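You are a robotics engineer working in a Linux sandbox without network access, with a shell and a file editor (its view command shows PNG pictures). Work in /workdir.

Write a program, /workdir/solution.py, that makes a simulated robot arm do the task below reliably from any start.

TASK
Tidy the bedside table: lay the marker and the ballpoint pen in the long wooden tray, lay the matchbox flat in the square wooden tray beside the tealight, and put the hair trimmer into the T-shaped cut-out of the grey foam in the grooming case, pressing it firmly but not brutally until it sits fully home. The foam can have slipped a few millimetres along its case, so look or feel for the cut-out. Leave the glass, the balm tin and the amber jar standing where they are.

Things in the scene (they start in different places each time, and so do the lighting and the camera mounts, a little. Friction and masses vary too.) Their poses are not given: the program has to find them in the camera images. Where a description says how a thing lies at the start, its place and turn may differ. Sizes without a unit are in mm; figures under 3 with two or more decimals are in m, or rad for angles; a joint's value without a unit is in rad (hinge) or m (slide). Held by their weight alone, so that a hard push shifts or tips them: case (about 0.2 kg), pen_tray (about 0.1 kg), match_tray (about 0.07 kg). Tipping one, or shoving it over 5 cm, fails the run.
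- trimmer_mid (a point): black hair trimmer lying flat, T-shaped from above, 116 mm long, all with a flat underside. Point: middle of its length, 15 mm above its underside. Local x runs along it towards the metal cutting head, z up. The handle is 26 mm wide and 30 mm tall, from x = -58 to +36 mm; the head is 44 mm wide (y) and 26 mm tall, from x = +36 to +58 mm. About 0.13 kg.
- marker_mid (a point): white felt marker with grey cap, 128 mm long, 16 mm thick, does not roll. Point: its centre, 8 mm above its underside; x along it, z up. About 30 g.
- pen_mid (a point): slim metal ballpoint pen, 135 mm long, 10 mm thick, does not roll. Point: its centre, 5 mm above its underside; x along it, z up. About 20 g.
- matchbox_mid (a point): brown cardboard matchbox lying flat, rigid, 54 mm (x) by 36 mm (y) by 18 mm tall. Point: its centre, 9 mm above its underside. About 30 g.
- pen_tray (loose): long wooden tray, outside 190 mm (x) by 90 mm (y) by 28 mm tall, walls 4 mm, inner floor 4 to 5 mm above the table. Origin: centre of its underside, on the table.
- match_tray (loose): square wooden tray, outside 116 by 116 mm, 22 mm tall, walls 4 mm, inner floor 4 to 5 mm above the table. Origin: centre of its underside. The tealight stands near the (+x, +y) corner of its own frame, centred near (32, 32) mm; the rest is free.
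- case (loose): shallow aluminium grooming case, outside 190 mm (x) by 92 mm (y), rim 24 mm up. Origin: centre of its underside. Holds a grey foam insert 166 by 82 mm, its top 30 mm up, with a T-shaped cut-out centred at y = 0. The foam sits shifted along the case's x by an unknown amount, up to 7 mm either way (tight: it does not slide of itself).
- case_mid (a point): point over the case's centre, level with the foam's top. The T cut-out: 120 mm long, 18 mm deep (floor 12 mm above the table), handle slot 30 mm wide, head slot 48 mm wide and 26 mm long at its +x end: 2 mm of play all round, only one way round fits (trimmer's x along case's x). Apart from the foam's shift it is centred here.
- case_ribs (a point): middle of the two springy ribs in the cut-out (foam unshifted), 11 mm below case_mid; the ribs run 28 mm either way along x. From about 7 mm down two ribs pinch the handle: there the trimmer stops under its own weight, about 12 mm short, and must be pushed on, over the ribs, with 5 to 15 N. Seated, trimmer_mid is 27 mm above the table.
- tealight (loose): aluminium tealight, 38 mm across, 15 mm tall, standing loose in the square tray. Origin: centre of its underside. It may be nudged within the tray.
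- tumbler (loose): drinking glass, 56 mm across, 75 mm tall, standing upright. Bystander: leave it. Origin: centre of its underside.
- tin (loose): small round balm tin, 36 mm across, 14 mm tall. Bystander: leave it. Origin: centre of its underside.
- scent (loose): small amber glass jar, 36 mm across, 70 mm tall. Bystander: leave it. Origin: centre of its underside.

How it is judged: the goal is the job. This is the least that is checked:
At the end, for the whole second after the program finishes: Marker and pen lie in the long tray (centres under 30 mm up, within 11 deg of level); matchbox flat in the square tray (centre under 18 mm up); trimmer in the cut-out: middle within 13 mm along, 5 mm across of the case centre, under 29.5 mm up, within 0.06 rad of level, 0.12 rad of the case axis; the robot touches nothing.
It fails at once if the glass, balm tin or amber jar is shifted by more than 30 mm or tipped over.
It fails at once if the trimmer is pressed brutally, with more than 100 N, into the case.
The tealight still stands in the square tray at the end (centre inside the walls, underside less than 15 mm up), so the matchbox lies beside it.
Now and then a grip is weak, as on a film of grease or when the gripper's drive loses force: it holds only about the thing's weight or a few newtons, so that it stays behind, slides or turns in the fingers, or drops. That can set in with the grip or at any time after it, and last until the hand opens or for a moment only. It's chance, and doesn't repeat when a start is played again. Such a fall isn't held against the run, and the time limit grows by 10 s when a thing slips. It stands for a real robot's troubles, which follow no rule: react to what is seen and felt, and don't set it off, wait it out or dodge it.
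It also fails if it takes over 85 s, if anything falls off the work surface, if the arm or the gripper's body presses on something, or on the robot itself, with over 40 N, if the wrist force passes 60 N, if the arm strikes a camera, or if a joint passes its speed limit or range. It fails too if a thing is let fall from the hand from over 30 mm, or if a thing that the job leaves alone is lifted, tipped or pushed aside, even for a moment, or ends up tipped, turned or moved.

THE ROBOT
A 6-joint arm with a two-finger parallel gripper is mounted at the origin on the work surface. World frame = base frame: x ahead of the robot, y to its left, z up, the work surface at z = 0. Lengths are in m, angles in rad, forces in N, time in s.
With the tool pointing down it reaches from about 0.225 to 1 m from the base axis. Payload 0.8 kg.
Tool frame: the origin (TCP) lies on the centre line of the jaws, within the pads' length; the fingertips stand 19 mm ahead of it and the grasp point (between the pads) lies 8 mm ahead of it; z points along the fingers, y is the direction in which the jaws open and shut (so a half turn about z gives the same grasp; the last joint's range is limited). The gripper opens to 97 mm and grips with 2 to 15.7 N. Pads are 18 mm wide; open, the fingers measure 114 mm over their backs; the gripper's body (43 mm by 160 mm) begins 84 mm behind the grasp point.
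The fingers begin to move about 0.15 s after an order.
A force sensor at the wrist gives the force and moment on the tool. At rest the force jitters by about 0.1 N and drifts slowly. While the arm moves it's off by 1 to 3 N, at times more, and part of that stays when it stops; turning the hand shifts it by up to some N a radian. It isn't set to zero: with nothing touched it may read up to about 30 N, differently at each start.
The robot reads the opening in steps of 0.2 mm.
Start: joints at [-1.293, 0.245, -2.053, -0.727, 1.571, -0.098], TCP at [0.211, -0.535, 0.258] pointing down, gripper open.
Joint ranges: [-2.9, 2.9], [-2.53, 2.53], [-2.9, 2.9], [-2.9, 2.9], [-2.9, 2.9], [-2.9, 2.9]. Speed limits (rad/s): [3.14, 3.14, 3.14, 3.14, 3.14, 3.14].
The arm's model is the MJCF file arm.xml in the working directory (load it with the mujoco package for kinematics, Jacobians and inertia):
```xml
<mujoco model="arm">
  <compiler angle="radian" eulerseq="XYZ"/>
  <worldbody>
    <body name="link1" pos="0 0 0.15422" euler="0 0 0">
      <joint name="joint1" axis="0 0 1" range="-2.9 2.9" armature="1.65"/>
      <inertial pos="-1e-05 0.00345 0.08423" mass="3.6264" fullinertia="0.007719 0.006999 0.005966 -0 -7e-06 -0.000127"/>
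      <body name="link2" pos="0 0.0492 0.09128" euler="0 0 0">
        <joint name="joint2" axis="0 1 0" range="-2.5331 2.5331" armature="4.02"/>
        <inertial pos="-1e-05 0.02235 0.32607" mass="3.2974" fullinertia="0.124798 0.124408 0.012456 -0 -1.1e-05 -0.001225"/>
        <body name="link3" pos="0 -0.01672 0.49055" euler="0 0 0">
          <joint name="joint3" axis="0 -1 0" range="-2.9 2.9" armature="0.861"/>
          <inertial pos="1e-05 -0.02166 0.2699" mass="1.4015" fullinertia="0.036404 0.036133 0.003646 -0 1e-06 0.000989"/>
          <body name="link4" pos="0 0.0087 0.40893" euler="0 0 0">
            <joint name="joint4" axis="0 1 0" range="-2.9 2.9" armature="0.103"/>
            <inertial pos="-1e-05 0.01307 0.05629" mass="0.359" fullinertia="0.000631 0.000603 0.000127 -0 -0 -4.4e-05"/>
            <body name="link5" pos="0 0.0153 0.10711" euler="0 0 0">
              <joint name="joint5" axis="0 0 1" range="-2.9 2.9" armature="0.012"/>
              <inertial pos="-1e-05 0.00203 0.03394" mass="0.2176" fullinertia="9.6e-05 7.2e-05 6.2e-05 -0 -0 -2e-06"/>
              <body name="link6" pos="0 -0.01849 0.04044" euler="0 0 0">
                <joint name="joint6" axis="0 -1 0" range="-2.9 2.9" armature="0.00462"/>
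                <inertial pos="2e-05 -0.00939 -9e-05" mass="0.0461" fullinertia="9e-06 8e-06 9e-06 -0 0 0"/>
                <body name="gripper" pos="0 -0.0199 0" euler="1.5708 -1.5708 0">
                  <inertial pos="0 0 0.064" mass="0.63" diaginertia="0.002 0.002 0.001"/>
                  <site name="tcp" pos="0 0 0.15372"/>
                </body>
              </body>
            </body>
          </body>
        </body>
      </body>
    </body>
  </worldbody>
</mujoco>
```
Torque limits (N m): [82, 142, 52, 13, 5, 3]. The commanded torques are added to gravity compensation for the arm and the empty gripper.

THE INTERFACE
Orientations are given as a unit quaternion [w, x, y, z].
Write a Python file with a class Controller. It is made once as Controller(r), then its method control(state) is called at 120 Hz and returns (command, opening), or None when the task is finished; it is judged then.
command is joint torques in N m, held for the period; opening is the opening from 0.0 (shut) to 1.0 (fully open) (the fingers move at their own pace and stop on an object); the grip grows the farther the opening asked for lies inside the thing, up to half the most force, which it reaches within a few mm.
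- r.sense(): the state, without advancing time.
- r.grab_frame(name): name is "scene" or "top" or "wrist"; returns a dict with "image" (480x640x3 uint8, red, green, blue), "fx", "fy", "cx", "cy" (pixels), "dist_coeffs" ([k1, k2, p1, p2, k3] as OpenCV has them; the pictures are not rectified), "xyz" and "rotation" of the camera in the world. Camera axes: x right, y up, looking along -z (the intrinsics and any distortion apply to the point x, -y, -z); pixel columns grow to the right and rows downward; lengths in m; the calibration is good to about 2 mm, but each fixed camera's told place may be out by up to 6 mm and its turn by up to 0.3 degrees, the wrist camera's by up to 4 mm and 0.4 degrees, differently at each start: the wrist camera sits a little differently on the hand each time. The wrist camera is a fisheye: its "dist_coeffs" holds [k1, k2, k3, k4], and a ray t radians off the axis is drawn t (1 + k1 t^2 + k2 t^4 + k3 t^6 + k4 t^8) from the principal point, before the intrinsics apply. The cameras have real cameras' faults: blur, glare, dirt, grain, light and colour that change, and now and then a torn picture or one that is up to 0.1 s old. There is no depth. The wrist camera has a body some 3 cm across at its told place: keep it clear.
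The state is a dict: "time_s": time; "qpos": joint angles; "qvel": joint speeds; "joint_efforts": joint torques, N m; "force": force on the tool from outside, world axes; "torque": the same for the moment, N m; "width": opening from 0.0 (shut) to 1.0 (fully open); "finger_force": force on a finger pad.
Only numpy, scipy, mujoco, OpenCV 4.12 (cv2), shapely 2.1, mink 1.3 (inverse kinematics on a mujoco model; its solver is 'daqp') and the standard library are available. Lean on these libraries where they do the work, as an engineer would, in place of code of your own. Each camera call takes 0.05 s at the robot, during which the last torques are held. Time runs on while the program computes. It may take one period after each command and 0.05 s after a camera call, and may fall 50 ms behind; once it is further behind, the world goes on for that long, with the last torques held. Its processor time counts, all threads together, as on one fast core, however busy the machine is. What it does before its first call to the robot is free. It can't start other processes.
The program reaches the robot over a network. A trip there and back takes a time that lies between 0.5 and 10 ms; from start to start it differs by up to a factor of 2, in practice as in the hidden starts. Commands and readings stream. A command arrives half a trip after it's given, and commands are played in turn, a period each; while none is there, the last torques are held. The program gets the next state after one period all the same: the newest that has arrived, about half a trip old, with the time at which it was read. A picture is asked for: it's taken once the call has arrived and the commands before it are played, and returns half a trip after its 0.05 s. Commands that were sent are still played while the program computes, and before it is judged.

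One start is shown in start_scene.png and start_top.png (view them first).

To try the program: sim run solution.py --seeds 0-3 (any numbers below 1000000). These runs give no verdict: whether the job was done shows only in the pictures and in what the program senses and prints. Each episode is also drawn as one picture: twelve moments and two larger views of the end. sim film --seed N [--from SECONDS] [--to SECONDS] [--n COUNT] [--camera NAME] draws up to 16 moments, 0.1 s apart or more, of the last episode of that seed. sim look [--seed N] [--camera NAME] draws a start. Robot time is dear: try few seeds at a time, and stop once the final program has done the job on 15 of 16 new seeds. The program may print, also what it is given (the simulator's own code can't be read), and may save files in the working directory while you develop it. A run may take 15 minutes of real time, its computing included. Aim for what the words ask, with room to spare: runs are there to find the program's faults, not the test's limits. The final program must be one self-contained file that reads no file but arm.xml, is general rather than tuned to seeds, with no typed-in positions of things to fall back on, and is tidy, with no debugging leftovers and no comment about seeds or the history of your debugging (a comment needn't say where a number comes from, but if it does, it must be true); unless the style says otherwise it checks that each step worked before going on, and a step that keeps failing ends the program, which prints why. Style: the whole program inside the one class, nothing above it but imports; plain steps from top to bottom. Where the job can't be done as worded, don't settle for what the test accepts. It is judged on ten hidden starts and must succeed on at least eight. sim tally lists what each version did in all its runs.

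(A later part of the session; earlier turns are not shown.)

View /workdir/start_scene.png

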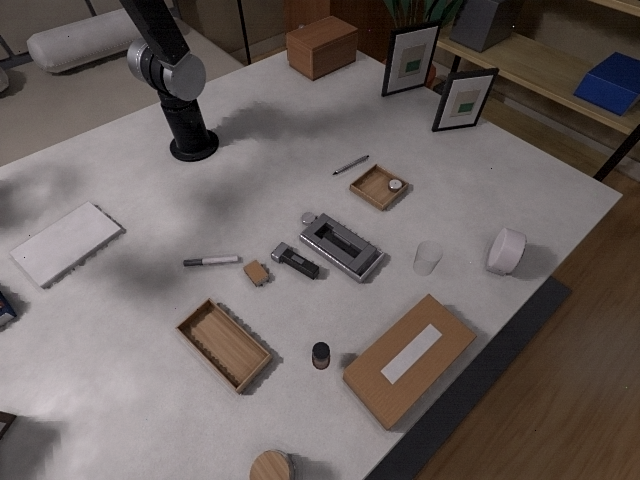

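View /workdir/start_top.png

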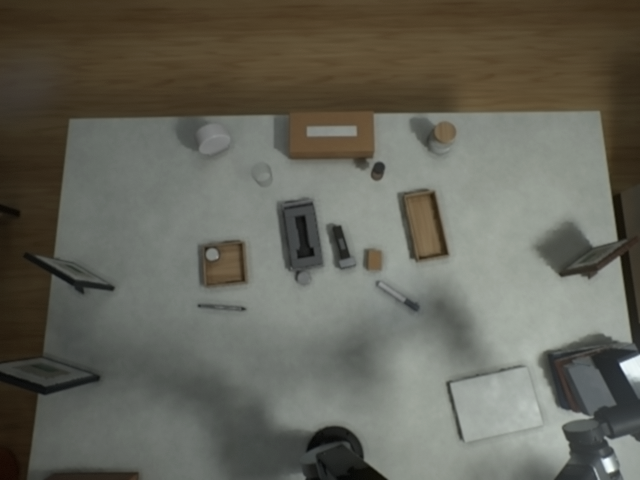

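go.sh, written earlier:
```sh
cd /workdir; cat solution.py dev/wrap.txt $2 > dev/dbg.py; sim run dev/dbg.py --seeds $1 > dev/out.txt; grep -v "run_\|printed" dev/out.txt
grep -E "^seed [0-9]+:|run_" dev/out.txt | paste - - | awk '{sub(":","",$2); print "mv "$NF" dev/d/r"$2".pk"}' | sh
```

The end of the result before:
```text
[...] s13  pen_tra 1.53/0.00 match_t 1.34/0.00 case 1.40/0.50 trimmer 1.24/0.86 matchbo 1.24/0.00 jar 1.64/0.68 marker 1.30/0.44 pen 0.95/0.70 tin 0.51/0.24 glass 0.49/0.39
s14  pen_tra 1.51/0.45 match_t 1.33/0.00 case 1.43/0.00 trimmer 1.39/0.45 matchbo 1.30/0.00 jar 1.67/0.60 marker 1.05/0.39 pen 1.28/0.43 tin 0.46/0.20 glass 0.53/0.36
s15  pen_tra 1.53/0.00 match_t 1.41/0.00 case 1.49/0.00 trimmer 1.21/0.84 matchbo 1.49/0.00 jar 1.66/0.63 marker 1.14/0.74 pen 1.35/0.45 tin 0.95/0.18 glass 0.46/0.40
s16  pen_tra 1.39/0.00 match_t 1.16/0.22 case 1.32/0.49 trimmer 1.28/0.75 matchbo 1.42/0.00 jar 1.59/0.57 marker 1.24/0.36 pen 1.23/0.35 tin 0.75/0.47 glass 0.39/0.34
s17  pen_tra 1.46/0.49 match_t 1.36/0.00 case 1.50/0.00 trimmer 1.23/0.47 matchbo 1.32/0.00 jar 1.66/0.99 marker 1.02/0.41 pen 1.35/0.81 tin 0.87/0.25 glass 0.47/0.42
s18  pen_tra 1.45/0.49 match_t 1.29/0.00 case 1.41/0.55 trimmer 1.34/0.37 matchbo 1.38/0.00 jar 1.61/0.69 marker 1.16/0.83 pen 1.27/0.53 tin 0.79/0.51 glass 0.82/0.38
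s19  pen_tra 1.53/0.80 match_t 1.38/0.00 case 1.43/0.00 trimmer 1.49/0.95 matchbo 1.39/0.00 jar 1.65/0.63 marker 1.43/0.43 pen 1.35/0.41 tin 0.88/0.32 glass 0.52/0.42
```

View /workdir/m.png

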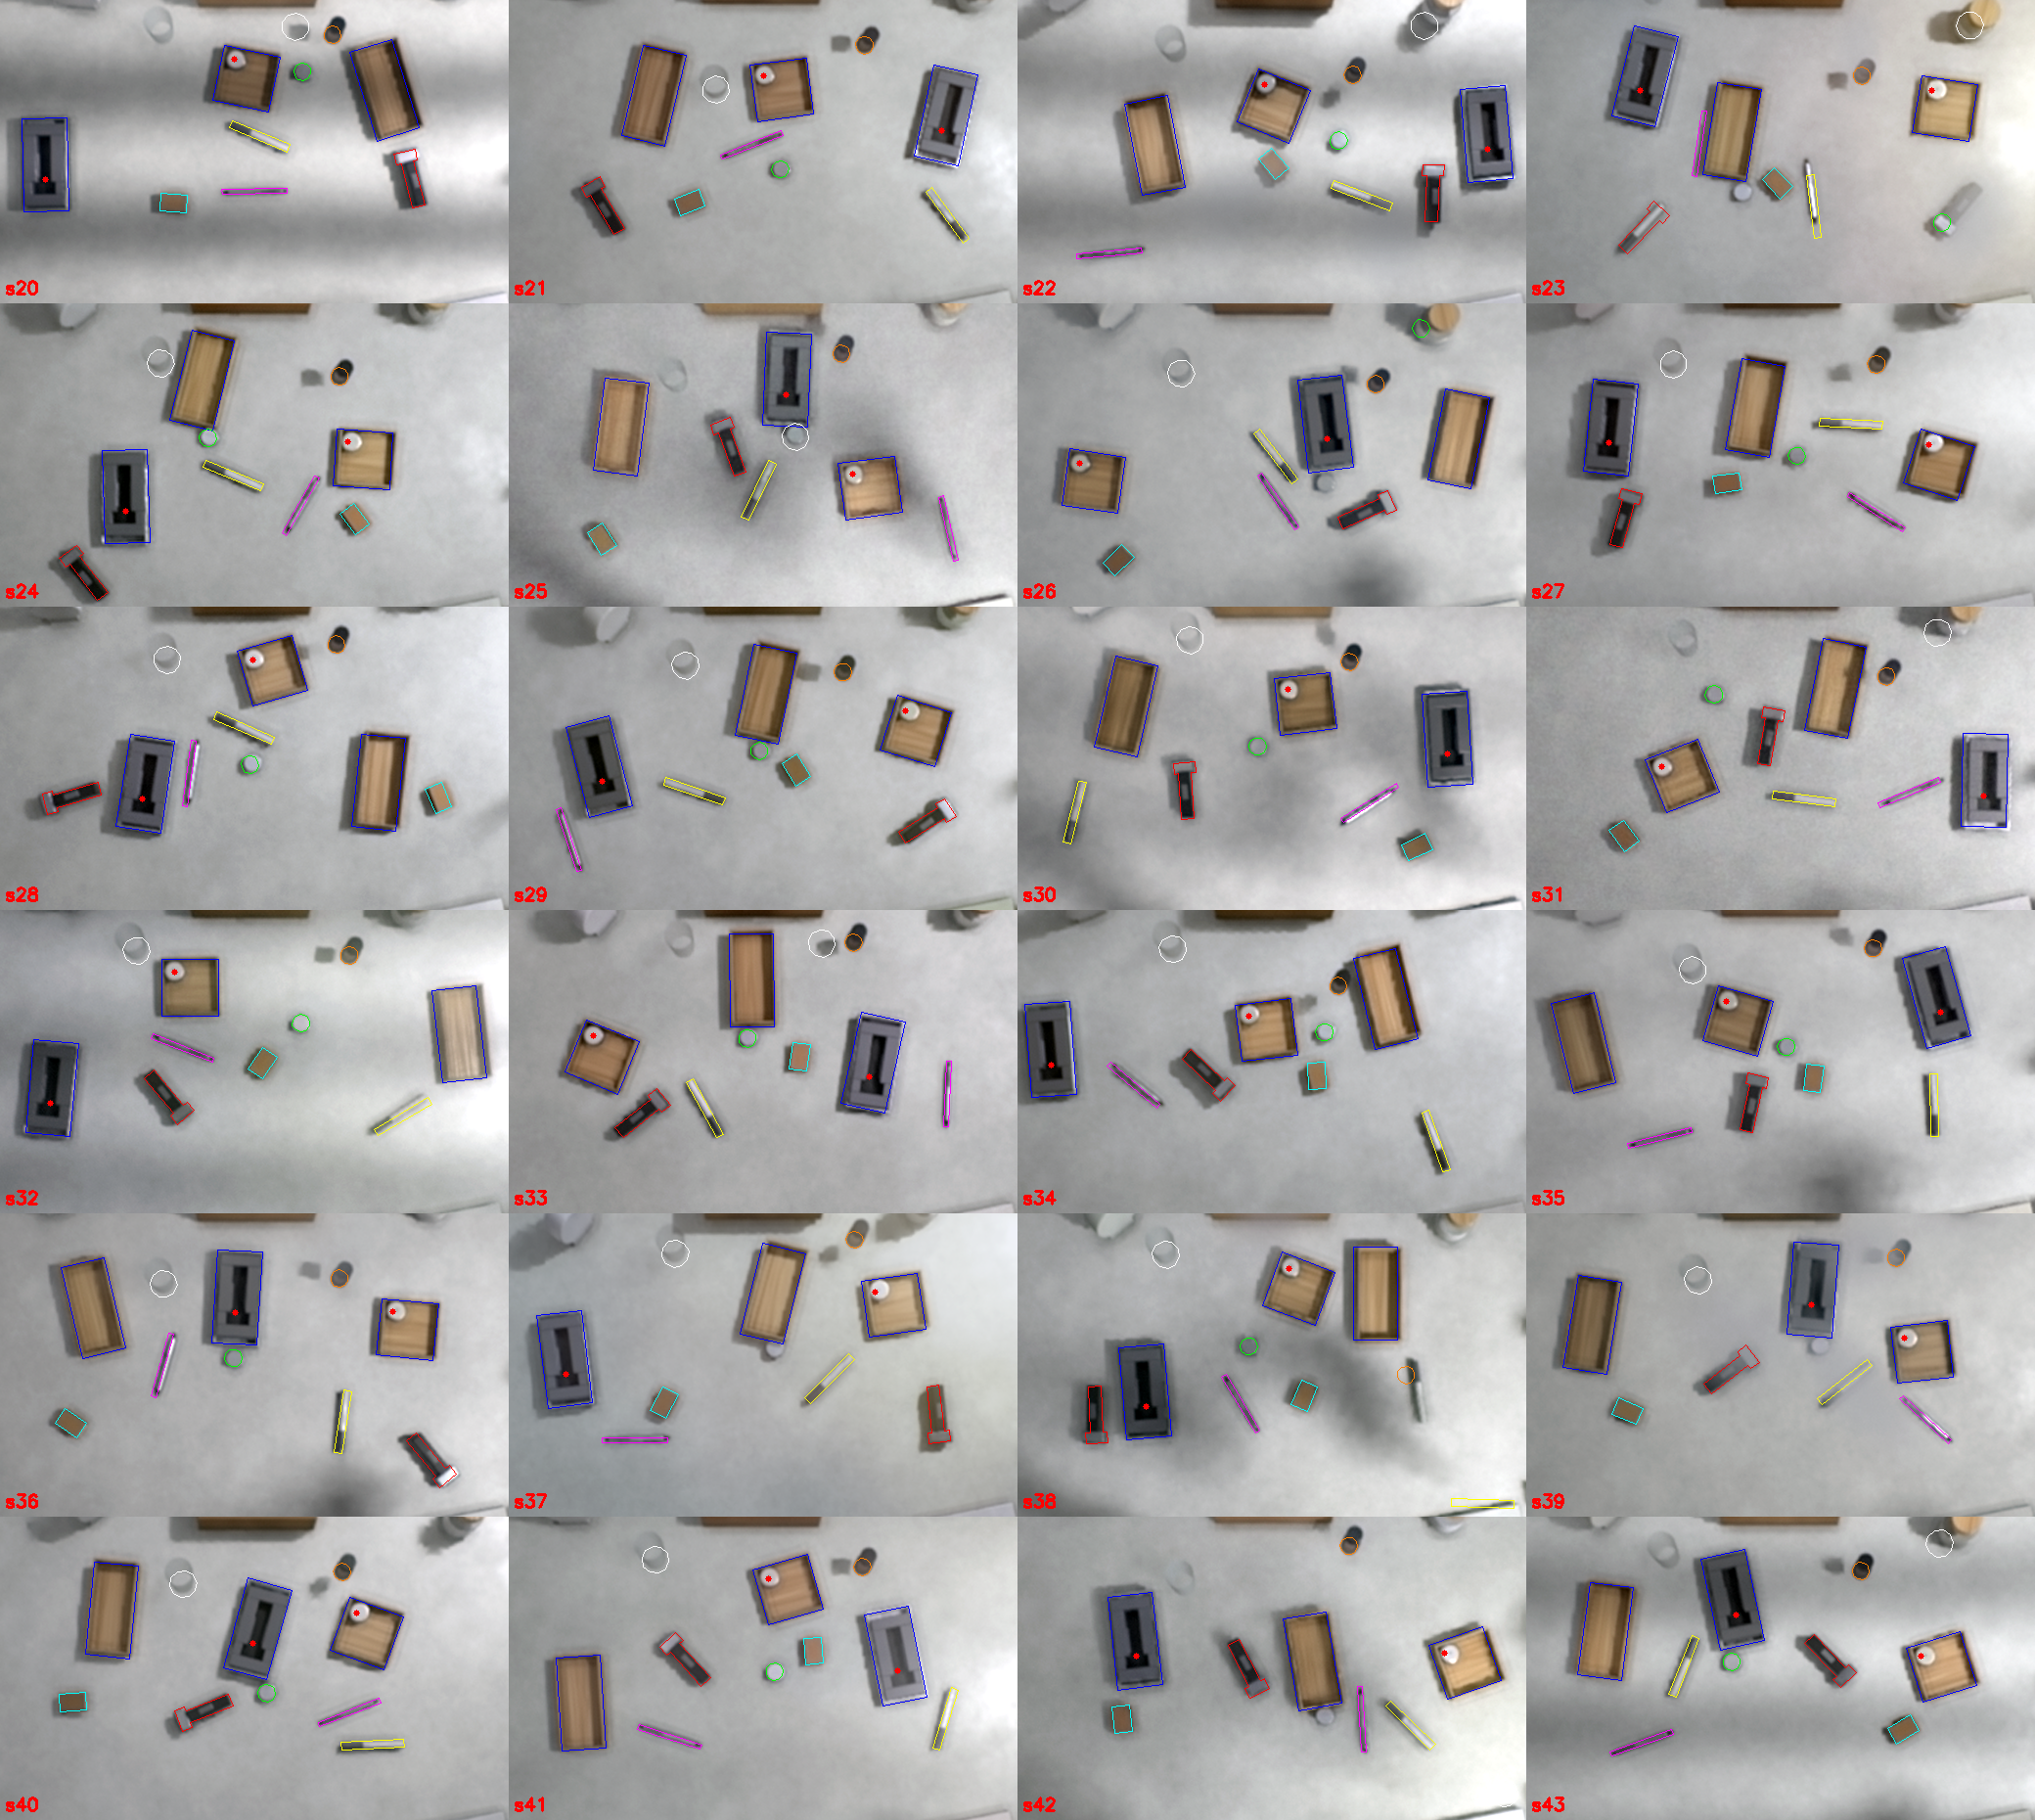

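```bash
cd /workdir && cat solution.py
```

```bash
cd /workdir && cat dev/t13.py; cat dev/go.sh; ls dev dev/d | head -120
```

```text
import cv2
import mink
import mujoco
import numpy as np
import shapely
from scipy.interpolate import CubicSpline
from scipy.optimize import minimize
from scipy.spatial.transform import Rotation
from shapely.affinity import affine_transform


class Controller:
    """Tidies the bedside table.

    The steps are generators that yield one command per control period; `job` lists them.
    A pose is (x, y, yaw) on the table. The hand always points down, and its height is
    that of the fingertips.
    """

    DT = 1 / 120
    JAW_SPAN = 0.097
    TIP_AHEAD = 0.019
    FINGER_THICKNESS = 0.0085
    CAMERA_AHEAD = 0.0785
    TRAVEL_HEIGHT = 0.105
    WRIST_LIMIT = 2.84
    TRAY_FLOOR = 0.005
    FOAM_TOP = 0.030
    SEATED_TOP = 0.042
    TOUCH_FORCE = 5.0
    PRESS_FORCE = 22.0
    ATTEMPTS = 5
    DRY_FRICTION = np.array([4.6, 10.0, 3.6, 0.84, 0.15, 0.23])
    VISCOUS_FRICTION = np.array([4.0, 7.6, 1.9, 0.34, 0.1, 0.18])

    # Per thing: the fingertips' height above its underside when it is held, and its grips
    # as (shift along it, turn of the hand, width between the pads).
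    HOLD = {"matchbox": 0.003, "marker": 0.002, "pen": 0.002, "trimmer": 0.012}
    GRIPS = {
        "matchbox": [(0, 0, 0.036), (0.012, 0, 0.036), (-0.012, 0, 0.036), (0, np.pi / 2, 0.054)],
        "marker": [(shift, 0, 0.016) for shift in np.linspace(-0.052, 0.052, 9)],
        "pen": [(shift, 0, 0.010) for shift in np.linspace(-0.052, 0.052, 9)],
        "trimmer": [(shift, 0, 0.026) for shift in (0, 0.012, -0.012, -0.024)],
    }
    # For the wrist camera: (shape to find it by, shape to measure it by, least score of a match).
    CLOSE_UP = {
        "pen_tray": ("pen_tray", "pen_tray", 0.5),
        "match_tray": ("match_tray", "match_tray", 0.5),
        "case": ("cutout", "cutout", 0.5),
        "matchbox": ("lid", "lid", 0.58),
        "marker": ("marker", "marker_body", 0.36),
        "pen": ("pen", "pen_body", 0.35),
        "trimmer": ("trimmer", "handle", 0.5),
    }
    CONTAINERS = ("pen_tray", "match_tray", "case")
    BYSTANDERS = ("jar", "tin", "glass")
    # Most distinctive first: each find is hidden from the searches after it.
    SURVEY_ORDER = (*CONTAINERS, "trimmer", "matchbox", "jar", "marker", "pen", "tin", "glass")

    def __init__(self, r):
        cv2.setNumThreads(1)
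        self.robot = r
        self.model = mujoco.MjModel.from_xml_path("arm.xml")
        self.data = mujoco.MjData(self.model)
        self.solver = mink.Configuration(self.model)
        self.reach_task = mink.FrameTask("tcp", "site", position_cost=1.0, orientation_cost=0.3)
        self.shapes = self.make_shapes()
        self.poses = {}
        self.camera_error = np.zeros(2)
        self.friction_scale = np.ones(6)
        self.opening = 1.0
        self.held_width = None
        self.lost_at = None
        self.force = None
        self.state = self.goal = self.home = None
        self.steps = self.job()

    def control(self, state):
        self.state = state
        force = state["force"][2]
        self.force = force if self.force is None else 0.5 * (self.force + force)
        try:
            return next(self.steps, None)
        except RuntimeError as reason:
            print(f"Stopped at {state['time_s']:.1f} s: {reason}")
            return None

    # ------------------------------------------------------------------ the job

    def job(self):
        self.home = self.hand()
        self.goal = (np.array(self.state["qpos"]), np.zeros(6))
        yield from self.survey(self.SURVEY_ORDER)
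        yield from self.measure_containers()
        for name in ("matchbox", "marker", "pen", "trimmer"):
            yield from self.put_away(name)
            print(f"{name} put away at {self.state['time_s']:.1f} s")

    def measure_containers(self):
        """Look closely at each container, and correct the surveyed poses by what that shows."""
        shifts = []
        for name in sorted(self.CONTAINERS, key=lambda n: self.poses[n][1]):
            surveyed = self.poses[name]
            yield from (self.locate(name) if shifts else self.calibrate_on(name))
            shifts.append((self.poses[name] - surveyed) * [1, 1, 0])
        for name in self.poses.keys() - set(self.CONTAINERS):
            self.poses[name] = self.poses[name] + np.median(shifts, axis=0)

    def calibrate_on(self, name):
        """Measure a container at two turns of the hand: the camera's mounting error turns along."""
        rows, seen = [], []
        for yaw in (np.copysign(1.8, self.poses[name][1]), 0.0):
            yield from self.locate(name, yaw=yaw)
            rows.append(np.hstack([np.eye(2), self.turn(self.hand()[3])]))
            seen.append(self.poses[name][:2])
        self.poses[name][:2], self.camera_error = np.linalg.solve(np.vstack(rows), np.hstack(seen)).reshape(2, 2)
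        if np.linalg.norm(self.camera_error) > 0.01:
            raise RuntimeError(f"two views of the {name} disagree")

    def put_away(self, name):
        """Look where the thing is and move it, until it is seen to be in its place."""
        yield from self.locate(name)
        for _ in range(self.ATTEMPTS):
            grip = yield from self.pick(name)
            arrived = grip is not None and (yield from self.place(name, grip))
            yield from (self.locate(name) if arrived else self.find_fallen(name))
            if self.in_place(name):
                if name != "trimmer" or (yield from self.press_trimmer()):
                    return
                yield from self.locate(name)
        raise RuntimeError(f"the {name} is not in its place after {self.ATTEMPTS} attempts")

    def find_fallen(self, name):
        """Find a thing that did not stay in the hand, and measure again what it may have knocked."""
        print(f"the {name} did not stay in the hand; looking for it again")
        yield from self.locate(name, lost=True)
        for other in ("pen_tray", "match_tray", "matchbox", "marker", "pen", "trimmer"):
            if other != name and self.footprint(other).distance(self.footprint(name)) < 0.01:
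                yield from self.locate(other)

    def in_place(self, name):
        pose = self.poses[name]
        if name == "trimmer":
            along, across, yaw = self.relative(self.poses["case"], pose)
            return abs(along) < 0.0035 and abs(across) < 0.004 and abs(yaw) < 0.07
        if name == "matchbox":
            room = self.moved(shapely.box(-0.055, -0.055, 0.055, 0.055), self.poses["match_tray"])
            room -= self.tealight().buffer(-0.003)
            return room.contains(self.footprint(name))
        room = self.moved(shapely.box(-0.093, -0.043, 0.093, 0.043), self.poses["pen_tray"])
        if name == "marker":
            return room.contains(self.footprint(name)) and self.pen_lane()[0] > 0.001
        return (room - self.footprint("marker").buffer(-0.003)).contains(self.footprint(name))

    def pen_lane(self):
        """(clearance, offset across the tray) of the lane that keeps pen and fingers off the marker."""
        needed = self.shapes["pen"]["outline"] | shapely.box(-0.01, -0.018, 0.01, 0.018)
        lanes = [(self.moved(needed, self.compose(self.poses["pen_tray"], (0, offset, 0))), offset)
                 for offset in (-0.018, 0.018)]
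        return max((area.distance(self.footprint("marker")), offset) for area, offset in lanes)

    def pick(self, name):
        """Grip and lift the thing. Returns its pose in the hand, or None if the hand is empty."""
        hand, height, width, opening, grip = self.choose_grip(name)
        self.opening = opening / self.JAW_SPAN
        yield from self.move(hand, self.TRAVEL_HEIGHT)
        yield from self.set_jaws(opening)
        if (yield from self.lower(hand, height)):
            yield from self.move(hand, self.hand()[2] + 0.002)
        yield from self.set_jaws(0.0)
        gripped = -0.003 < self.jaw_width() - width < (0.014 if name == "trimmer" else 0.003)
        if gripped:
            self.held_width, self.lost_at = self.jaw_width(), None
        else:
            yield from self.set_jaws(opening)
        yield from self.move(hand, self.TRAVEL_HEIGHT, speed=0.25)
        if not gripped or self.lost_at is not None:
            self.held_width = None
            return None
        return grip

    def choose_grip(self, name):
        """The grip that lets the fingers down deepest, as near the thing's middle as can be."""
        pose, obstacles, options = self.poses[name], self.obstacles(name), []
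        for shift, turn, width in self.GRIPS[name]:
            for play in (0.011, 0.006, 0.003):
                reach = width / 2 + play + self.FINGER_THICKNESS + 0.002
                hand = self.compose(pose, (shift, 0, turn))
                fingers = self.moved(shapely.box(-0.011, -reach, 0.011, reach), hand)
                floor = max([top for area, top in obstacles if area.intersects(fingers)], default=0.0)
                options.append((10 * floor + abs(shift) + 0.02 * turn - 3 * play, floor, hand, width, play))
        _, floor, hand, width, play = min(options, key=lambda option: option[0])
        if floor > 2 * self.FOAM_TOP:
            raise RuntimeError(f"the {name} lies too close to a bystander to be gripped")

        # Of the two equal ways round, prefer one that the wrist can reach both here and at the target.
        def strain(hand):
            target = self.destination(name, self.relative(hand, pose), width)
            here, there = abs(self.wrist_angle(hand)), abs(self.wrist_angle(target))
            return here > self.WRIST_LIMIT, there > self.WRIST_LIMIT, here + there

        hand = min(hand, hand + [0, 0, np.pi], key=strain)
        height = floor + (min(self.HOLD[name], 0.009) if floor else self.HOLD[name])
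        return hand, height, width, width + 2 * play, self.relative(hand, pose)

    def destination(self, name, grip, width):
        """The hand's pose for setting the thing down, given the thing's pose in the hand."""
        if name == "trimmer":
            return self.compose(self.poses["case"], self.relative(grip, np.zeros(3)))
        if name == "matchbox":
            tray, side = self.poses["match_tray"], width / 2 - 0.033
            spots = [(-0.018, side, grip[2] + a) for a in (0, np.pi)]
            spots += [(side, -0.018, grip[2] + a) for a in (-np.pi / 2, np.pi / 2)]
        else:
            tray, lane = self.poses["pen_tray"], 0.015 if name == "marker" else self.pen_lane()[1]
            spots = [(0, lane, a) for a in (0, np.pi)]
        hands = [self.compose(self.compose(tray, spot), self.relative(grip, np.zeros(3))) for spot in spots]
        return min(hands, key=lambda hand: abs(self.wrist_angle(hand)))

    def clear_spot(self):
        """The nearest pose of the hand on an arc before the base with room to lay a thing down."""
        taken = shapely.union_all([area for area, _ in self.obstacles("trimmer")])
        spots = [self.compose((0, 0, bearing), (0.34, 0, np.pi / 2)) for bearing in np.linspace(-0.8, 0.8, 9)]
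        return min(spots, key=lambda spot: (-min(taken.distance(shapely.Point(spot[:2])), 0.1),
                                            np.linalg.norm(spot[:2] - self.hand()[:2])))

    def place(self, name, grip):
        """Carry the held thing to its place and let go. Returns False if it was lost on the way."""
        width = self.held_width
        hand = self.destination(name, grip, width)
        inserting, height = name == "trimmer", self.TRAY_FLOOR + self.HOLD[name]
        if inserting and (width > self.GRIPS[name][0][2] + 0.0008 or abs(self.wrist_angle(hand)) > self.WRIST_LIMIT):
            print("the trimmer will not go in as it is held; laying it down to grip it afresh")
            inserting, hand, height = False, self.clear_spot(), 0.003
        if inserting:  # the case creeps, so measure it now; turned across, the hand does not hide it
            yield from self.locate("case", yaw=np.copysign(np.pi / 2, self.poses["case"][1]))
            hand = self.destination(name, grip, width)
        if self.lost_at is None:
            yield from self.move(hand, self.TRAVEL_HEIGHT)
        if self.lost_at is None:
            yield from (self.feel_into_cutout(hand) if inserting else self.lower(hand, height))
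        self.held_width = None
        arrived, here = self.lost_at is None, self.hand()[[0, 1, 3]]
        self.poses[name] = self.compose(here if arrived else self.lost_at, grip)
        if arrived:
            yield from self.set_jaws(width + 0.009)
        yield from self.move(here, self.TRAVEL_HEIGHT, speed=0.3)
        return arrived

    def feel_into_cutout(self, hand):
        """Lower the trimmer onto the ribs; while it lands on the foam instead, try a little aside."""
        depth = self.FOAM_TOP + 0.003
        yield from self.lower(hand, depth)
        for along, across in [(1, 0), (-1, 0), (0, 1), (0, -1), (1, 1), (-1, 1), (-1, -1), (1, -1), (0, 0)]:
            x, y, height, yaw = self.hand()
            if height < depth + 0.005 or self.lost_at is not None:
                return
            spot = self.compose(hand, (0.0025 * along, 0.002 * across, 0))
            yield from self.move((x, y, yaw), height + 0.003)
            yield from self.move(spot, height + 0.003)
            yield from self.move(spot, depth, speed=0.05, guard=self.TOUCH_FORCE)

    def press_trimmer(self):
        """Push the trimmer over the ribs with the shut fingertips. True if it ends at seated height."""
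        pose = self.poses["trimmer"]
        hand = min(pose, pose + [0, 0, np.pi], key=lambda hand: abs(self.wrist_angle(hand)))
        self.opening = 0.0
        yield from self.move(hand, self.TRAVEL_HEIGHT)
        yield from self.set_jaws(0.0)
        on_foam = yield from self.lower(hand, self.SEATED_TOP + 0.0145)
        firm = not on_foam and (yield from self.move(hand, self.SEATED_TOP - 0.006, 0.02, self.PRESS_FORCE))
        height = self.hand()[2]
        print(f"the trimmer's top is at {1000 * height:.1f} mm (seated: {1000 * self.SEATED_TOP:.0f} mm)")
        yield from self.move(hand, self.TRAVEL_HEIGHT, speed=0.3)
        return firm and abs(height - self.SEATED_TOP) < 0.0015

    # ------------------------------------------------------------------ what stands where

    def footprint(self, name, pose=None):
        return self.moved(self.shapes[name]["outline"], self.poses[name] if pose is None else pose)

    def tealight(self):
        return self.moved(shapely.Point(0.032, 0.032).buffer(0.019), self.poses["match_tray"])

    def obstacles(self, but):
        """(area, height of its top) for everything that a finger could come down on."""
        found = [(self.tealight(), 0.02)]
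        for name in self.poses.keys() - {but}:
            area, top = self.footprint(name), self.shapes[name]["top"]
            if name.endswith("tray"):
                found += [(area, self.TRAY_FLOOR), (area - area.buffer(-0.004), top)]
            elif name in self.BYSTANDERS:
                found += [(area.buffer(0.004), 0.05), (area.buffer(-0.002), 0.1)]
< truncated lines 294-415 >
...t(np.roll(frame["rotation"], -1)).as_matrix()
        rays = (points - frame["xyz"]) @ rotation * [1, -1, -1]
        k = frame["dist_coeffs"]
        radius = np.hypot(rays[..., 0], rays[..., 1]) + 1e-12
        if len(k) == 4:
            angle = np.arctan2(radius, rays[..., 2])
            scale = angle * np.polyval([*k[::-1], 1], angle ** 2) / radius
        else:
            scale = np.polyval([k[4], k[1], k[0], 1], (radius / rays[..., 2]) ** 2) / rays[..., 2]
        return rays[..., :2] * scale[..., None] * [frame["fx"], frame["fy"]] + [frame["cx"], frame["cy"]]

    def plan_view(self, frame, low, high, z, pixel):
        """The picture redrawn on the level plane at height z, as log brightness and log brownness."""
        xy = np.dstack(np.meshgrid(np.arange(low[0], high[0], pixel), np.arange(low[1], high[1], pixel)))
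        source = self.project(frame, np.dstack([xy, np.full(xy.shape[:2], z)])).astype(np.float32)
        rgb = cv2.remap(frame["image"], source, None, cv2.INTER_LINEAR, borderMode=cv2.BORDER_REPLICATE)
        rgb = cv2.GaussianBlur(rgb, (0, 0), 0.7) + np.float32(1 + 0.12 * np.median(rgb[::4, ::4]))
        tone = np.dstack([np.log(rgb.mean(axis=2)), np.log(rgb[..., 0] / rgb[..., 2])])
        return dict(tone=tone, xy=xy, z=z, pixel=pixel, eye=frame["xyz"])

    # ------------------------------------------------------------------ shape matching

    def make_shapes(self):
        """Each thing as a footprint and lines (corners, height, kind, extra distance of the samples), in mm.

        A kind weighs the step in tone from a line's right side to its left:
        (brightness, brownness, size of the brightness step, size of the brownness step).
        """
        dark, light, brown, grey, edge = np.array(
            [(-1, 0, 0, 0), (1, 0, 0, 0), (0, 1.5, 0, 0), (0, -1, 0, 0), (0, 0, 1, 0)])
        plain, tint = -0.5 * edge, np.array([0, 0, 0, 1.5])

        def box(x0, x1, half):
            return [(x0, -half), (x1, -half), (x1, half), (x0, half), (x0, -half)]

        def ring(radius, centre=0):
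            angles = np.linspace(0, 2 * np.pi, 11)
            return centre + radius * np.c_[np.cos(angles), np.sin(angles)]

        def sides(x0, x1, half, z, kind):
            return [([(x0, -half), (x1, -half)], z, kind, 0), ([(x1, half), (x0, half)], z, kind, 0)]

        def end(x0, x1, half):
            return box(x0, x1, np.copysign(half, x1))[:4]

        head_slot = [(34, -15), (34, -24), (60, -24), (60, 24), (34, 24), (34, 15)]
        head = [(36, -13), (36, -22), (58, -22), (58, 22), (36, 22), (36, 13)]
        return {
            "pen_tray": self.shape(box(-95, 95, 45), 28, 2, 50, [(box(-95, 95, 45), 28, brown, 0)]),
            "match_tray": self.shape(box(-58, 58, 58), 22, 1, 30, [
                (box(-58, 58, 58), 22, brown, 0), (ring(19, 32), 20, grey, 4)]),
            "case": self.shape(box(-95, 95, 46), 30, 1, 48, [
                (box(-92, 92, 43), 26, dark, 0), (box(-100, 100, 52), 26, dark, 16),
                ([(-60, -15), *head_slot, (-60, 15), (-60, -15)], 30, dark, 0)]),
            "cutout": self.shape(box(-60, 60, 24), 30, 1, 16, [
                (head_slot, 30, dark, 0), (end(-29, -60, 15), 30, dark, 0)]),
            "trimmer": self.shape([(-58, -13), *head, (-58, 13)], 30, 1, 24, [
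                (box(-58, 36, 13), 30, dark, 0), (box(-21, 9, 6), 30, light, 0), (head, 26, edge, 0)]),
            "handle": self.shape(box(-58, 36, 13), 30, 1, 15, [
                *2 * [(box(-21, 9, 6), 30, light, 0)], *sides(-55, -35, 13, 30, dark), *sides(12, 30, 13, 30, dark)]),
            "button": self.shape(box(-21, 9, 6), 30, 1, 15, [(box(-21, 9, 6), 30, light, 0)]),
            "matchbox": self.shape(box(-27, 27, 18), 18, 2, 18, [
                (box(-27, 27, 18), 18, brown, 0),
                ([(-18, 0), (18, 0)], 18, plain - tint, 5), *2 * [([(0, -9), (0, 9)], 18, plain - tint, 12)]]),
            "lid": self.shape(box(-27, 27, 18), 18, 2, 18, [
                (box(-27, 27, 18), 18, 1.5 * edge + 2 * tint + 0.5 * brown, 0), (box(-20, 20, 11), 18, 2 * plain, 0)]),
            "marker": self.shape(box(-64, 64, 8), 16, 1, 22, [
                (box(20, 64, 8), 10, dark + grey, 0), (end(20, -64, 8), 8, light + grey, 0),
                *3 * [([(20, 5), (20, -5)], 10, dark, 0)], *sides(-92, -74, 7, 8, plain)]),
            "marker_body": self.shape(box(-64, 64, 8), 16, 1, 14, [
                (box(-64, 20, 7.5), 8, light + grey, 0), (end(20, 64, 7.5), 8, 2 * grey + 0.3 * edge, 0)]),
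            "pen": self.shape(box(-67, 67, 5), 10, 2, 24, [
                *sides(-58, 58, 4.5, 5, edge + grey), ([(-48, 0), (48, 0)], 5, plain, 14),
                (end(58, 67, 3.5), 5, dark + grey, 0), (end(-58, -67, 3.5), 5, dark + grey, 0),
                *sides(76, 92, 4.5, 5, plain), *sides(-92, -76, 4.5, 5, plain)]),
            "pen_body": self.shape(box(-67, 67, 5), 10, 2, 24, [
                *sides(-58, 58, 5, 5, 2 * grey + 0.3 * edge),
                (box(58, 66, 3), 5, dark + grey, 0), (box(-66, -58, 3), 5, dark + grey, 0)]),
            "jar": self.shape(ring(18), 70, 0, 30, [(ring(18), 70, dark, 0)]),
            "tin": self.shape(ring(18), 14, 0, 30, [(ring(15), 14, light + 0.5 * edge, 0), (ring(23), 5, dark, 0)]),
            "glass": self.shape(ring(28), 75, 0, 30, [(ring(23), 75, 3 * light, 0), (ring(31), 75, 3 * dark, 0)]),
        }

    @staticmethod
    def shape(outline, top, symmetry, piece, lines):
        """Cut the lines into pieces at most `piece` long. `symmetry` counts the like turns (0: round)."""
        pieces = []
        for corners, z, kind, spread in lines:
            for a, b in zip(corners[:-1], corners[1:]):
                count = int(np.ceil(np.linalg.norm(np.subtract(a, b)) / piece))
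                cuts = np.linspace([*a, z], [*b, z], count + 1) / 1000
                pieces += [(p, q - p, kind, [spread / 1000]) for p, q in zip(cuts, cuts[1:])]
        start, along, kind, spread = map(np.array, zip(*pieces))
        length = np.linalg.norm(along, axis=1)
        weight = np.sqrt(length)
        return dict(start=start, along=along, left=np.cross([0, 0, 1], along / length[:, None]), spread=spread,
                    kind=kind.T[..., None].astype(np.float32), weight=weight / weight[kind[:, 2] >= 0].sum(),
                    outline=shapely.Polygon(np.divide(outline, 1000)), reach=np.abs(outline).max() / 1000,
                    top=top / 1000, symmetry=symmetry)

    def score(self, shape, view, spots, yaw, base, gap, samples):
        """How well the shape fits at each spot (about 1 at best), from tones `gap` either side of its lines."""
        points = shape["start"] + shape["along"] * ((np.arange(samples) + 0.5) / samples)[:, None, None]
        aside = (gap + shape["spread"]) * shape["left"]
        points = np.array([points + aside, points - aside]).reshape(-1, 3)
        eye, pixel = view["eye"], view["pixel"]
        parallax = (eye[2] - view["z"]) / (eye[2] - base - points[:, 2:]) / pixel
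        offset = (points[:, :2] @ self.turn(yaw).T - eye[:2]) * parallax + (eye[:2] - view["xy"][0, 0]) / pixel
        offset, parallax, spots = (np.float32(array) for array in (offset, parallax, spots))
        tone = cv2.remap(view["tone"], offset[:, :1] + parallax * spots[:, 0], offset[:, 1:] + parallax * spots[:, 1],
                         cv2.INTER_LINEAR, borderMode=cv2.BORDER_REPLICATE).reshape(2, samples, -1, len(spots), 2)
        bright, brown = np.moveaxis((tone[0] - tone[1]).mean(axis=0), -1, 0)
        kind = shape["kind"]
        fit = kind[0] * bright + kind[1] * brown + kind[2] * (abs(bright) - 0.02) + kind[3] * (abs(brown) - 0.02)
        fit[np.isnan(fit)] = -0.05
        return shape["weight"] @ (fit / (abs(fit) + 0.15))

    def search(self, shape, view, spots, base, gap):
        """The best few distinct matches over all spots and turns, as (score, pose)."""
        yaws = np.zeros(1)
        if shape["symmetry"]:
            yaws = np.arange(0, 2 * np.pi / shape["symmetry"], 2 * gap / shape["reach"])
        scores = np.array([self.score(shape, view, spots, yaw, base, gap, 2) for yaw in yaws])
        matches = []
        for _ in range(5):
            i, j = np.unravel_index(scores.argmax(), scores.shape)
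            matches.append(self.polish(shape, view, np.r_[spots[j], yaws[i]], base, gap))
            scores[np.ix_(np.cos(yaws - yaws[i]) > 0.9, np.linalg.norm(spots - spots[j], axis=1) < 6 * gap)] = -1
        return matches

    def polish(self, shape, view, pose, base, gap):
        unit = np.array([gap, gap, gap / shape["reach"]])

        def misfit(change):
            x, y, yaw = pose + change * unit
            return -self.score(shape, view, [(x, y)], yaw, base, gap, 6)[0]

        best = minimize(misfit, np.zeros(3), method="Nelder-Mead",
                        options=dict(initial_simplex=np.eye(4, 3, -1), xatol=0.08, fatol=0.002))
        return -best.fun, pose + best.x * unit

    def aligned(self, shape, a, b):
        return abs(self.wrap(shape["symmetry"] * (a[2] - b[2]))) <= 0.25 * shape["symmetry"]

    # ------------------------------------------------------------------ moving

    def lower(self, hand, height):
        """Go down to a height, slowly over the last part. True if something was in the way."""
        yield from self.move(hand, height + 0.016, speed=0.18, guard=1.5 * self.TOUCH_FORCE)
        return (yield from self.move(hand, height, speed=0.05, guard=self.TOUCH_FORCE))

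    def move(self, hand, height, speed=0.55, guard=None):
        """Move in a straight line. True if stopped by an upward force over `guard`."""
        path = [self.goal[0]]
        start, end = self.hand(path[0])[:3], np.r_[hand[:2], height]
        distance = np.linalg.norm(end - start)
        for point in np.linspace(start, end, 3 + int(distance / 0.08))[1:]:
            path.append(self.joints(*point, path[-1]))
        path = np.array(path)
        wrist = np.clip(self.wrap(path[-1, 0] - hand[2]), -self.WRIST_LIMIT, self.WRIST_LIMIT)
        path[:, 5] = np.linspace(path[0, 5], wrist, len(path))
        return (yield from self.follow(path, 0.25 + distance / speed, guard))

    def follow(self, path, duration, guard=None):
        """Run through evenly spaced joint positions with a minimum-jerk timing."""
        spline = CubicSpline(np.linspace(0, 1, len(path)), path)
        duration = max(duration, 0.8 * abs(spline(np.linspace(0, 1, 20), 1)).max())
        u = np.linspace(0, 1, int(duration / self.DT) + 2)
        q = spline(10 * u ** 3 - 15 * u ** 4 + 6 * u ** 5)
        speed = np.gradient(q, self.DT, axis=0)
        acceleration = np.gradient(speed, self.DT, axis=0)
        free = self.force
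        for i in range(1, len(q) - 1):
            if guard is not None and self.force - free > guard:
                self.goal = (np.array(self.state["qpos"]), np.zeros(6))
                yield from self.wait(0.05)
                return True
            yield self.servo(q[i], speed[i], acceleration[i])
        yield self.servo(q[-1])
        return False

    def wait(self, seconds):
        for _ in range(round(seconds / self.DT)):
            yield self.servo(self.goal[0])

    def set_jaws(self, width):
        """Order an opening and wait until the fingers have reached it or stopped on something."""
        self.opening = width / self.JAW_SPAN
        for tick in range(30):
            before = self.jaw_width()
            if abs(before - width) < 0.001:
                return
            yield from self.wait(0.05)
            if tick > 5 and abs(self.jaw_width() - before) < 0.0003:
                return

    def servo(self, q, speed=np.zeros(6), acceleration=np.zeros(6)):
        """One period of computed-torque control with adaptive friction compensation."""
        if self.held_width and self.lost_at is None and self.jaw_width() < 0.5 * self.held_width:
            self.lost_at = self.hand()[[0, 1, 3]]
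        error, speed_error = self.goal[0] - self.state["qpos"], self.goal[1] - self.state["qvel"]
        self.goal = (q, speed)
        self.data.qpos[:] = q
        mujoco.mj_forward(self.model, self.data)
        feedback, inertial = np.zeros(6), np.zeros(6)
        mujoco.mj_mulM(self.model, self.data, feedback, 400 * error + 28 * speed_error)
        mujoco.mj_mulM(self.model, self.data, inertial, acceleration)
        feedback += np.array([0, 0, 0, 20, 3, 3]) * error
        sliding = np.tanh((speed + np.array([15, 15, 15, 10, 5, 3]) * error) / 0.005)
        self.friction_scale += 4 * self.DT * sliding * feedback / self.DRY_FRICTION
        self.friction_scale = np.clip(self.friction_scale, 0.5, 1.4)
        friction = self.friction_scale * self.DRY_FRICTION * sliding + self.VISCOUS_FRICTION * speed
        return inertial + feedback + friction, self.opening

    # ------------------------------------------------------------------ kinematics and plane geometry

    def hand(self, q=None):
        """(x, y, height, yaw) of the fingertips, by default as measured."""
        self.data.qpos[:] = self.state["qpos"] if q is None else q
        mujoco.mj_kinematics(self.model, self.data)
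        axes = self.data.site_xmat[0].reshape(3, 3)
        return np.r_[self.data.site_xpos[0] + self.TIP_AHEAD * axes[:, 2], np.arctan2(axes[1, 0], axes[0, 0])]

    def joints(self, x, y, height, near):
        """Joint angles that put the fingertips at a point, the hand facing away from the base."""
        down = mink.SO3.from_rpy_radians(np.pi, 0, np.arctan2(y, x))
        target = np.array([x, y, height + self.TIP_AHEAD])
        self.reach_task.set_target(mink.SE3.from_rotation_and_translation(down, target))
        self.solver.update(np.r_[near[:5], 0])
        for _ in range(30):
            step = mink.solve_ik(self.solver, [self.reach_task], 1.0, "daqp", damping=1e-6)
            self.solver.integrate_inplace(step * min(1, 0.5 / (abs(step).max() + 1e-9)), 1.0)
            if np.linalg.norm(self.reach_task.compute_error(self.solver)) < 5e-5:
                return self.solver.q.copy()
        raise RuntimeError(f"the point ({x:.2f}, {y:.2f}) is out of reach")

    def wrist_angle(self, hand):
        return self.wrap(self.joints(hand[0], hand[1], self.TRAVEL_HEIGHT, self.goal[0])[0] - hand[2])

    def jaw_width(self):
        return self.state["width"] * self.JAW_SPAN

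    @staticmethod
    def wrap(angle):
        return (angle + np.pi) % (2 * np.pi) - np.pi

    @staticmethod
    def turn(yaw):
        return np.array([[np.cos(yaw), -np.sin(yaw)], [np.sin(yaw), np.cos(yaw)]])

    def compose(self, pose, local):
        return np.r_[pose[:2] + self.turn(pose[2]) @ local[:2], pose[2] + local[2]]

    def relative(self, pose, other):
        return np.r_[self.turn(-pose[2]) @ (other - pose)[:2], self.wrap(other[2] - pose[2])]

    def moved(self, area, pose):
        return affine_transform(area, [*self.turn(pose[2]).ravel(), *pose[:2]])
```

```text
from u import *
import sys;sys.path.insert(0,'.')
import solution,inspect,textwrap
src=textwrap.dedent(inspect.getsource(solution.Controller.survey)).replace("        if score < 0.35:","        self.txt+=f' {name[:7]} {score:.2f}/'+'%.2f'%max([0]+[v[0] for v in votes if np.linalg.norm((v[1]-poses[0])[:2])>.05])\n        if score < 0.35:")
g=dict(vars(solution));exec(src,g);solution.Controller.survey=g['survey'];o=[]
for fn in sys.argv[2:]:
    F=pickle.load(open(fn,'rb'))[0];c=solution.Controller(None);c.txt=''
    def ph(cam):
        G=[f for f in F if f['name']==cam][:3];return dict(G[0],image=np.median([f['image'] for f in G],0).astype('f4'));yield
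    c.photograph=ph;list(c.survey(c.SURVEY_ORDER));print(fn[6:-3],c.txt)
    f=[f for f in F if f['name']=='top'][0];a=ortho(f,f['image'].astype('f4'));a=np.clip(a/np.median(a,(0,1))*170,0,255).astype('u1')[...,::-1].copy()
    for n,p in c.poses.items():
        P=np.array(c.footprint(n,p).exterior.coords);col={'marker':(0,255,255),'pen':(255,0,255),'glass':(255,255,255),'tin':(0,255,0),'trimmer':(0,0,255),'matchbox':(255,255,0),'jar':(0,128,255)}.get(n,(255,0,0))
        cv2.polylines(a,[(np.c_[.52-P[:,1],.82-P[:,0]]/.002).round().astype(int)],True,col)
        if n in('case','match_tray'):q=c.compose(p,(.032,.032*(n!='case'),0));cv2.circle(a,(int((.52-q[1])/.002),int((.82-q[0])/.002)),3,(0,0,255),-1)
    cv2.putText(a,fn[6:-3],(5,300),0,.6,(0,0,255),2);o.append(a)
cv2.imwrite(sys.argv[1],tile(o,4))
cd /workdir; cat solution.py dev/wrap.txt $2 > dev/dbg.py; sim run dev/dbg.py --seeds $1 > dev/out.txt; grep -v "run_\|printed" dev/out.txt
grep -E "^seed [0-9]+:|run_" dev/out.txt | paste - - | awk '{sub(":","",$2); print "mv "$NF" dev/d/r"$2".pk"}' | sh
dev:
a1.py
a2.py
a3.py
close.py
ctl.py
d
dbg.py
det.py
f1.txt
fr.py
go.sh
l.py
old
out.txt
probe.py
snap.py
snaps.txt
t1.py
t10.py
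t11.py
t12.py
t13.py
t2.py
t3.py
t4.py
t5.py
t6.py
t7.py
t8.py
t9.py
u.py
v.py
vis.py
wrap.txt
x_clip.txt
x_drop.txt
x_hys.txt
x_lim.txt
x_off.txt
x_short.txt
x_slot.txt

dev/d:
c1.pk
c15.pk
c16.pk
c2.pk
c5.pk
c9.pk
probe0.pk
r0.pk
r1.pk
r10.pk
r1003.pk
r11.pk
r12.pk
r15.pk
r16.pk
r18.pk
r2.pk
r3.pk
r4.pk
r5.pk
r6.pk
r7.pk
r8.pk
r9.pk
s0.pk
s1.pk
s10.pk
s11.pk
s12.pk
s13.pk
s14.pk
s15.pk
s16.pk
s17.pk
s18.pk
s19.pk
s2.pk
s20.pk
s21.pk
s22.pk
s23.pk
s24.pk
s25.pk
s26.pk
s27.pk
s28.pk
s29.pk
s3.pk
s30.pk
s31.pk
s32.pk
s33.pk
s34.pk
s35.pk
s36.pk
s37.pk
s38.pk
s39.pk
s4.pk
s40.pk
s41.pk
s42.pk
s43.pk
s5.pk
s6.pk
s7.pk
s8.pk
s9.pk
slot11.pk
slot12.pk
slot16.pk
slot3.pk
```

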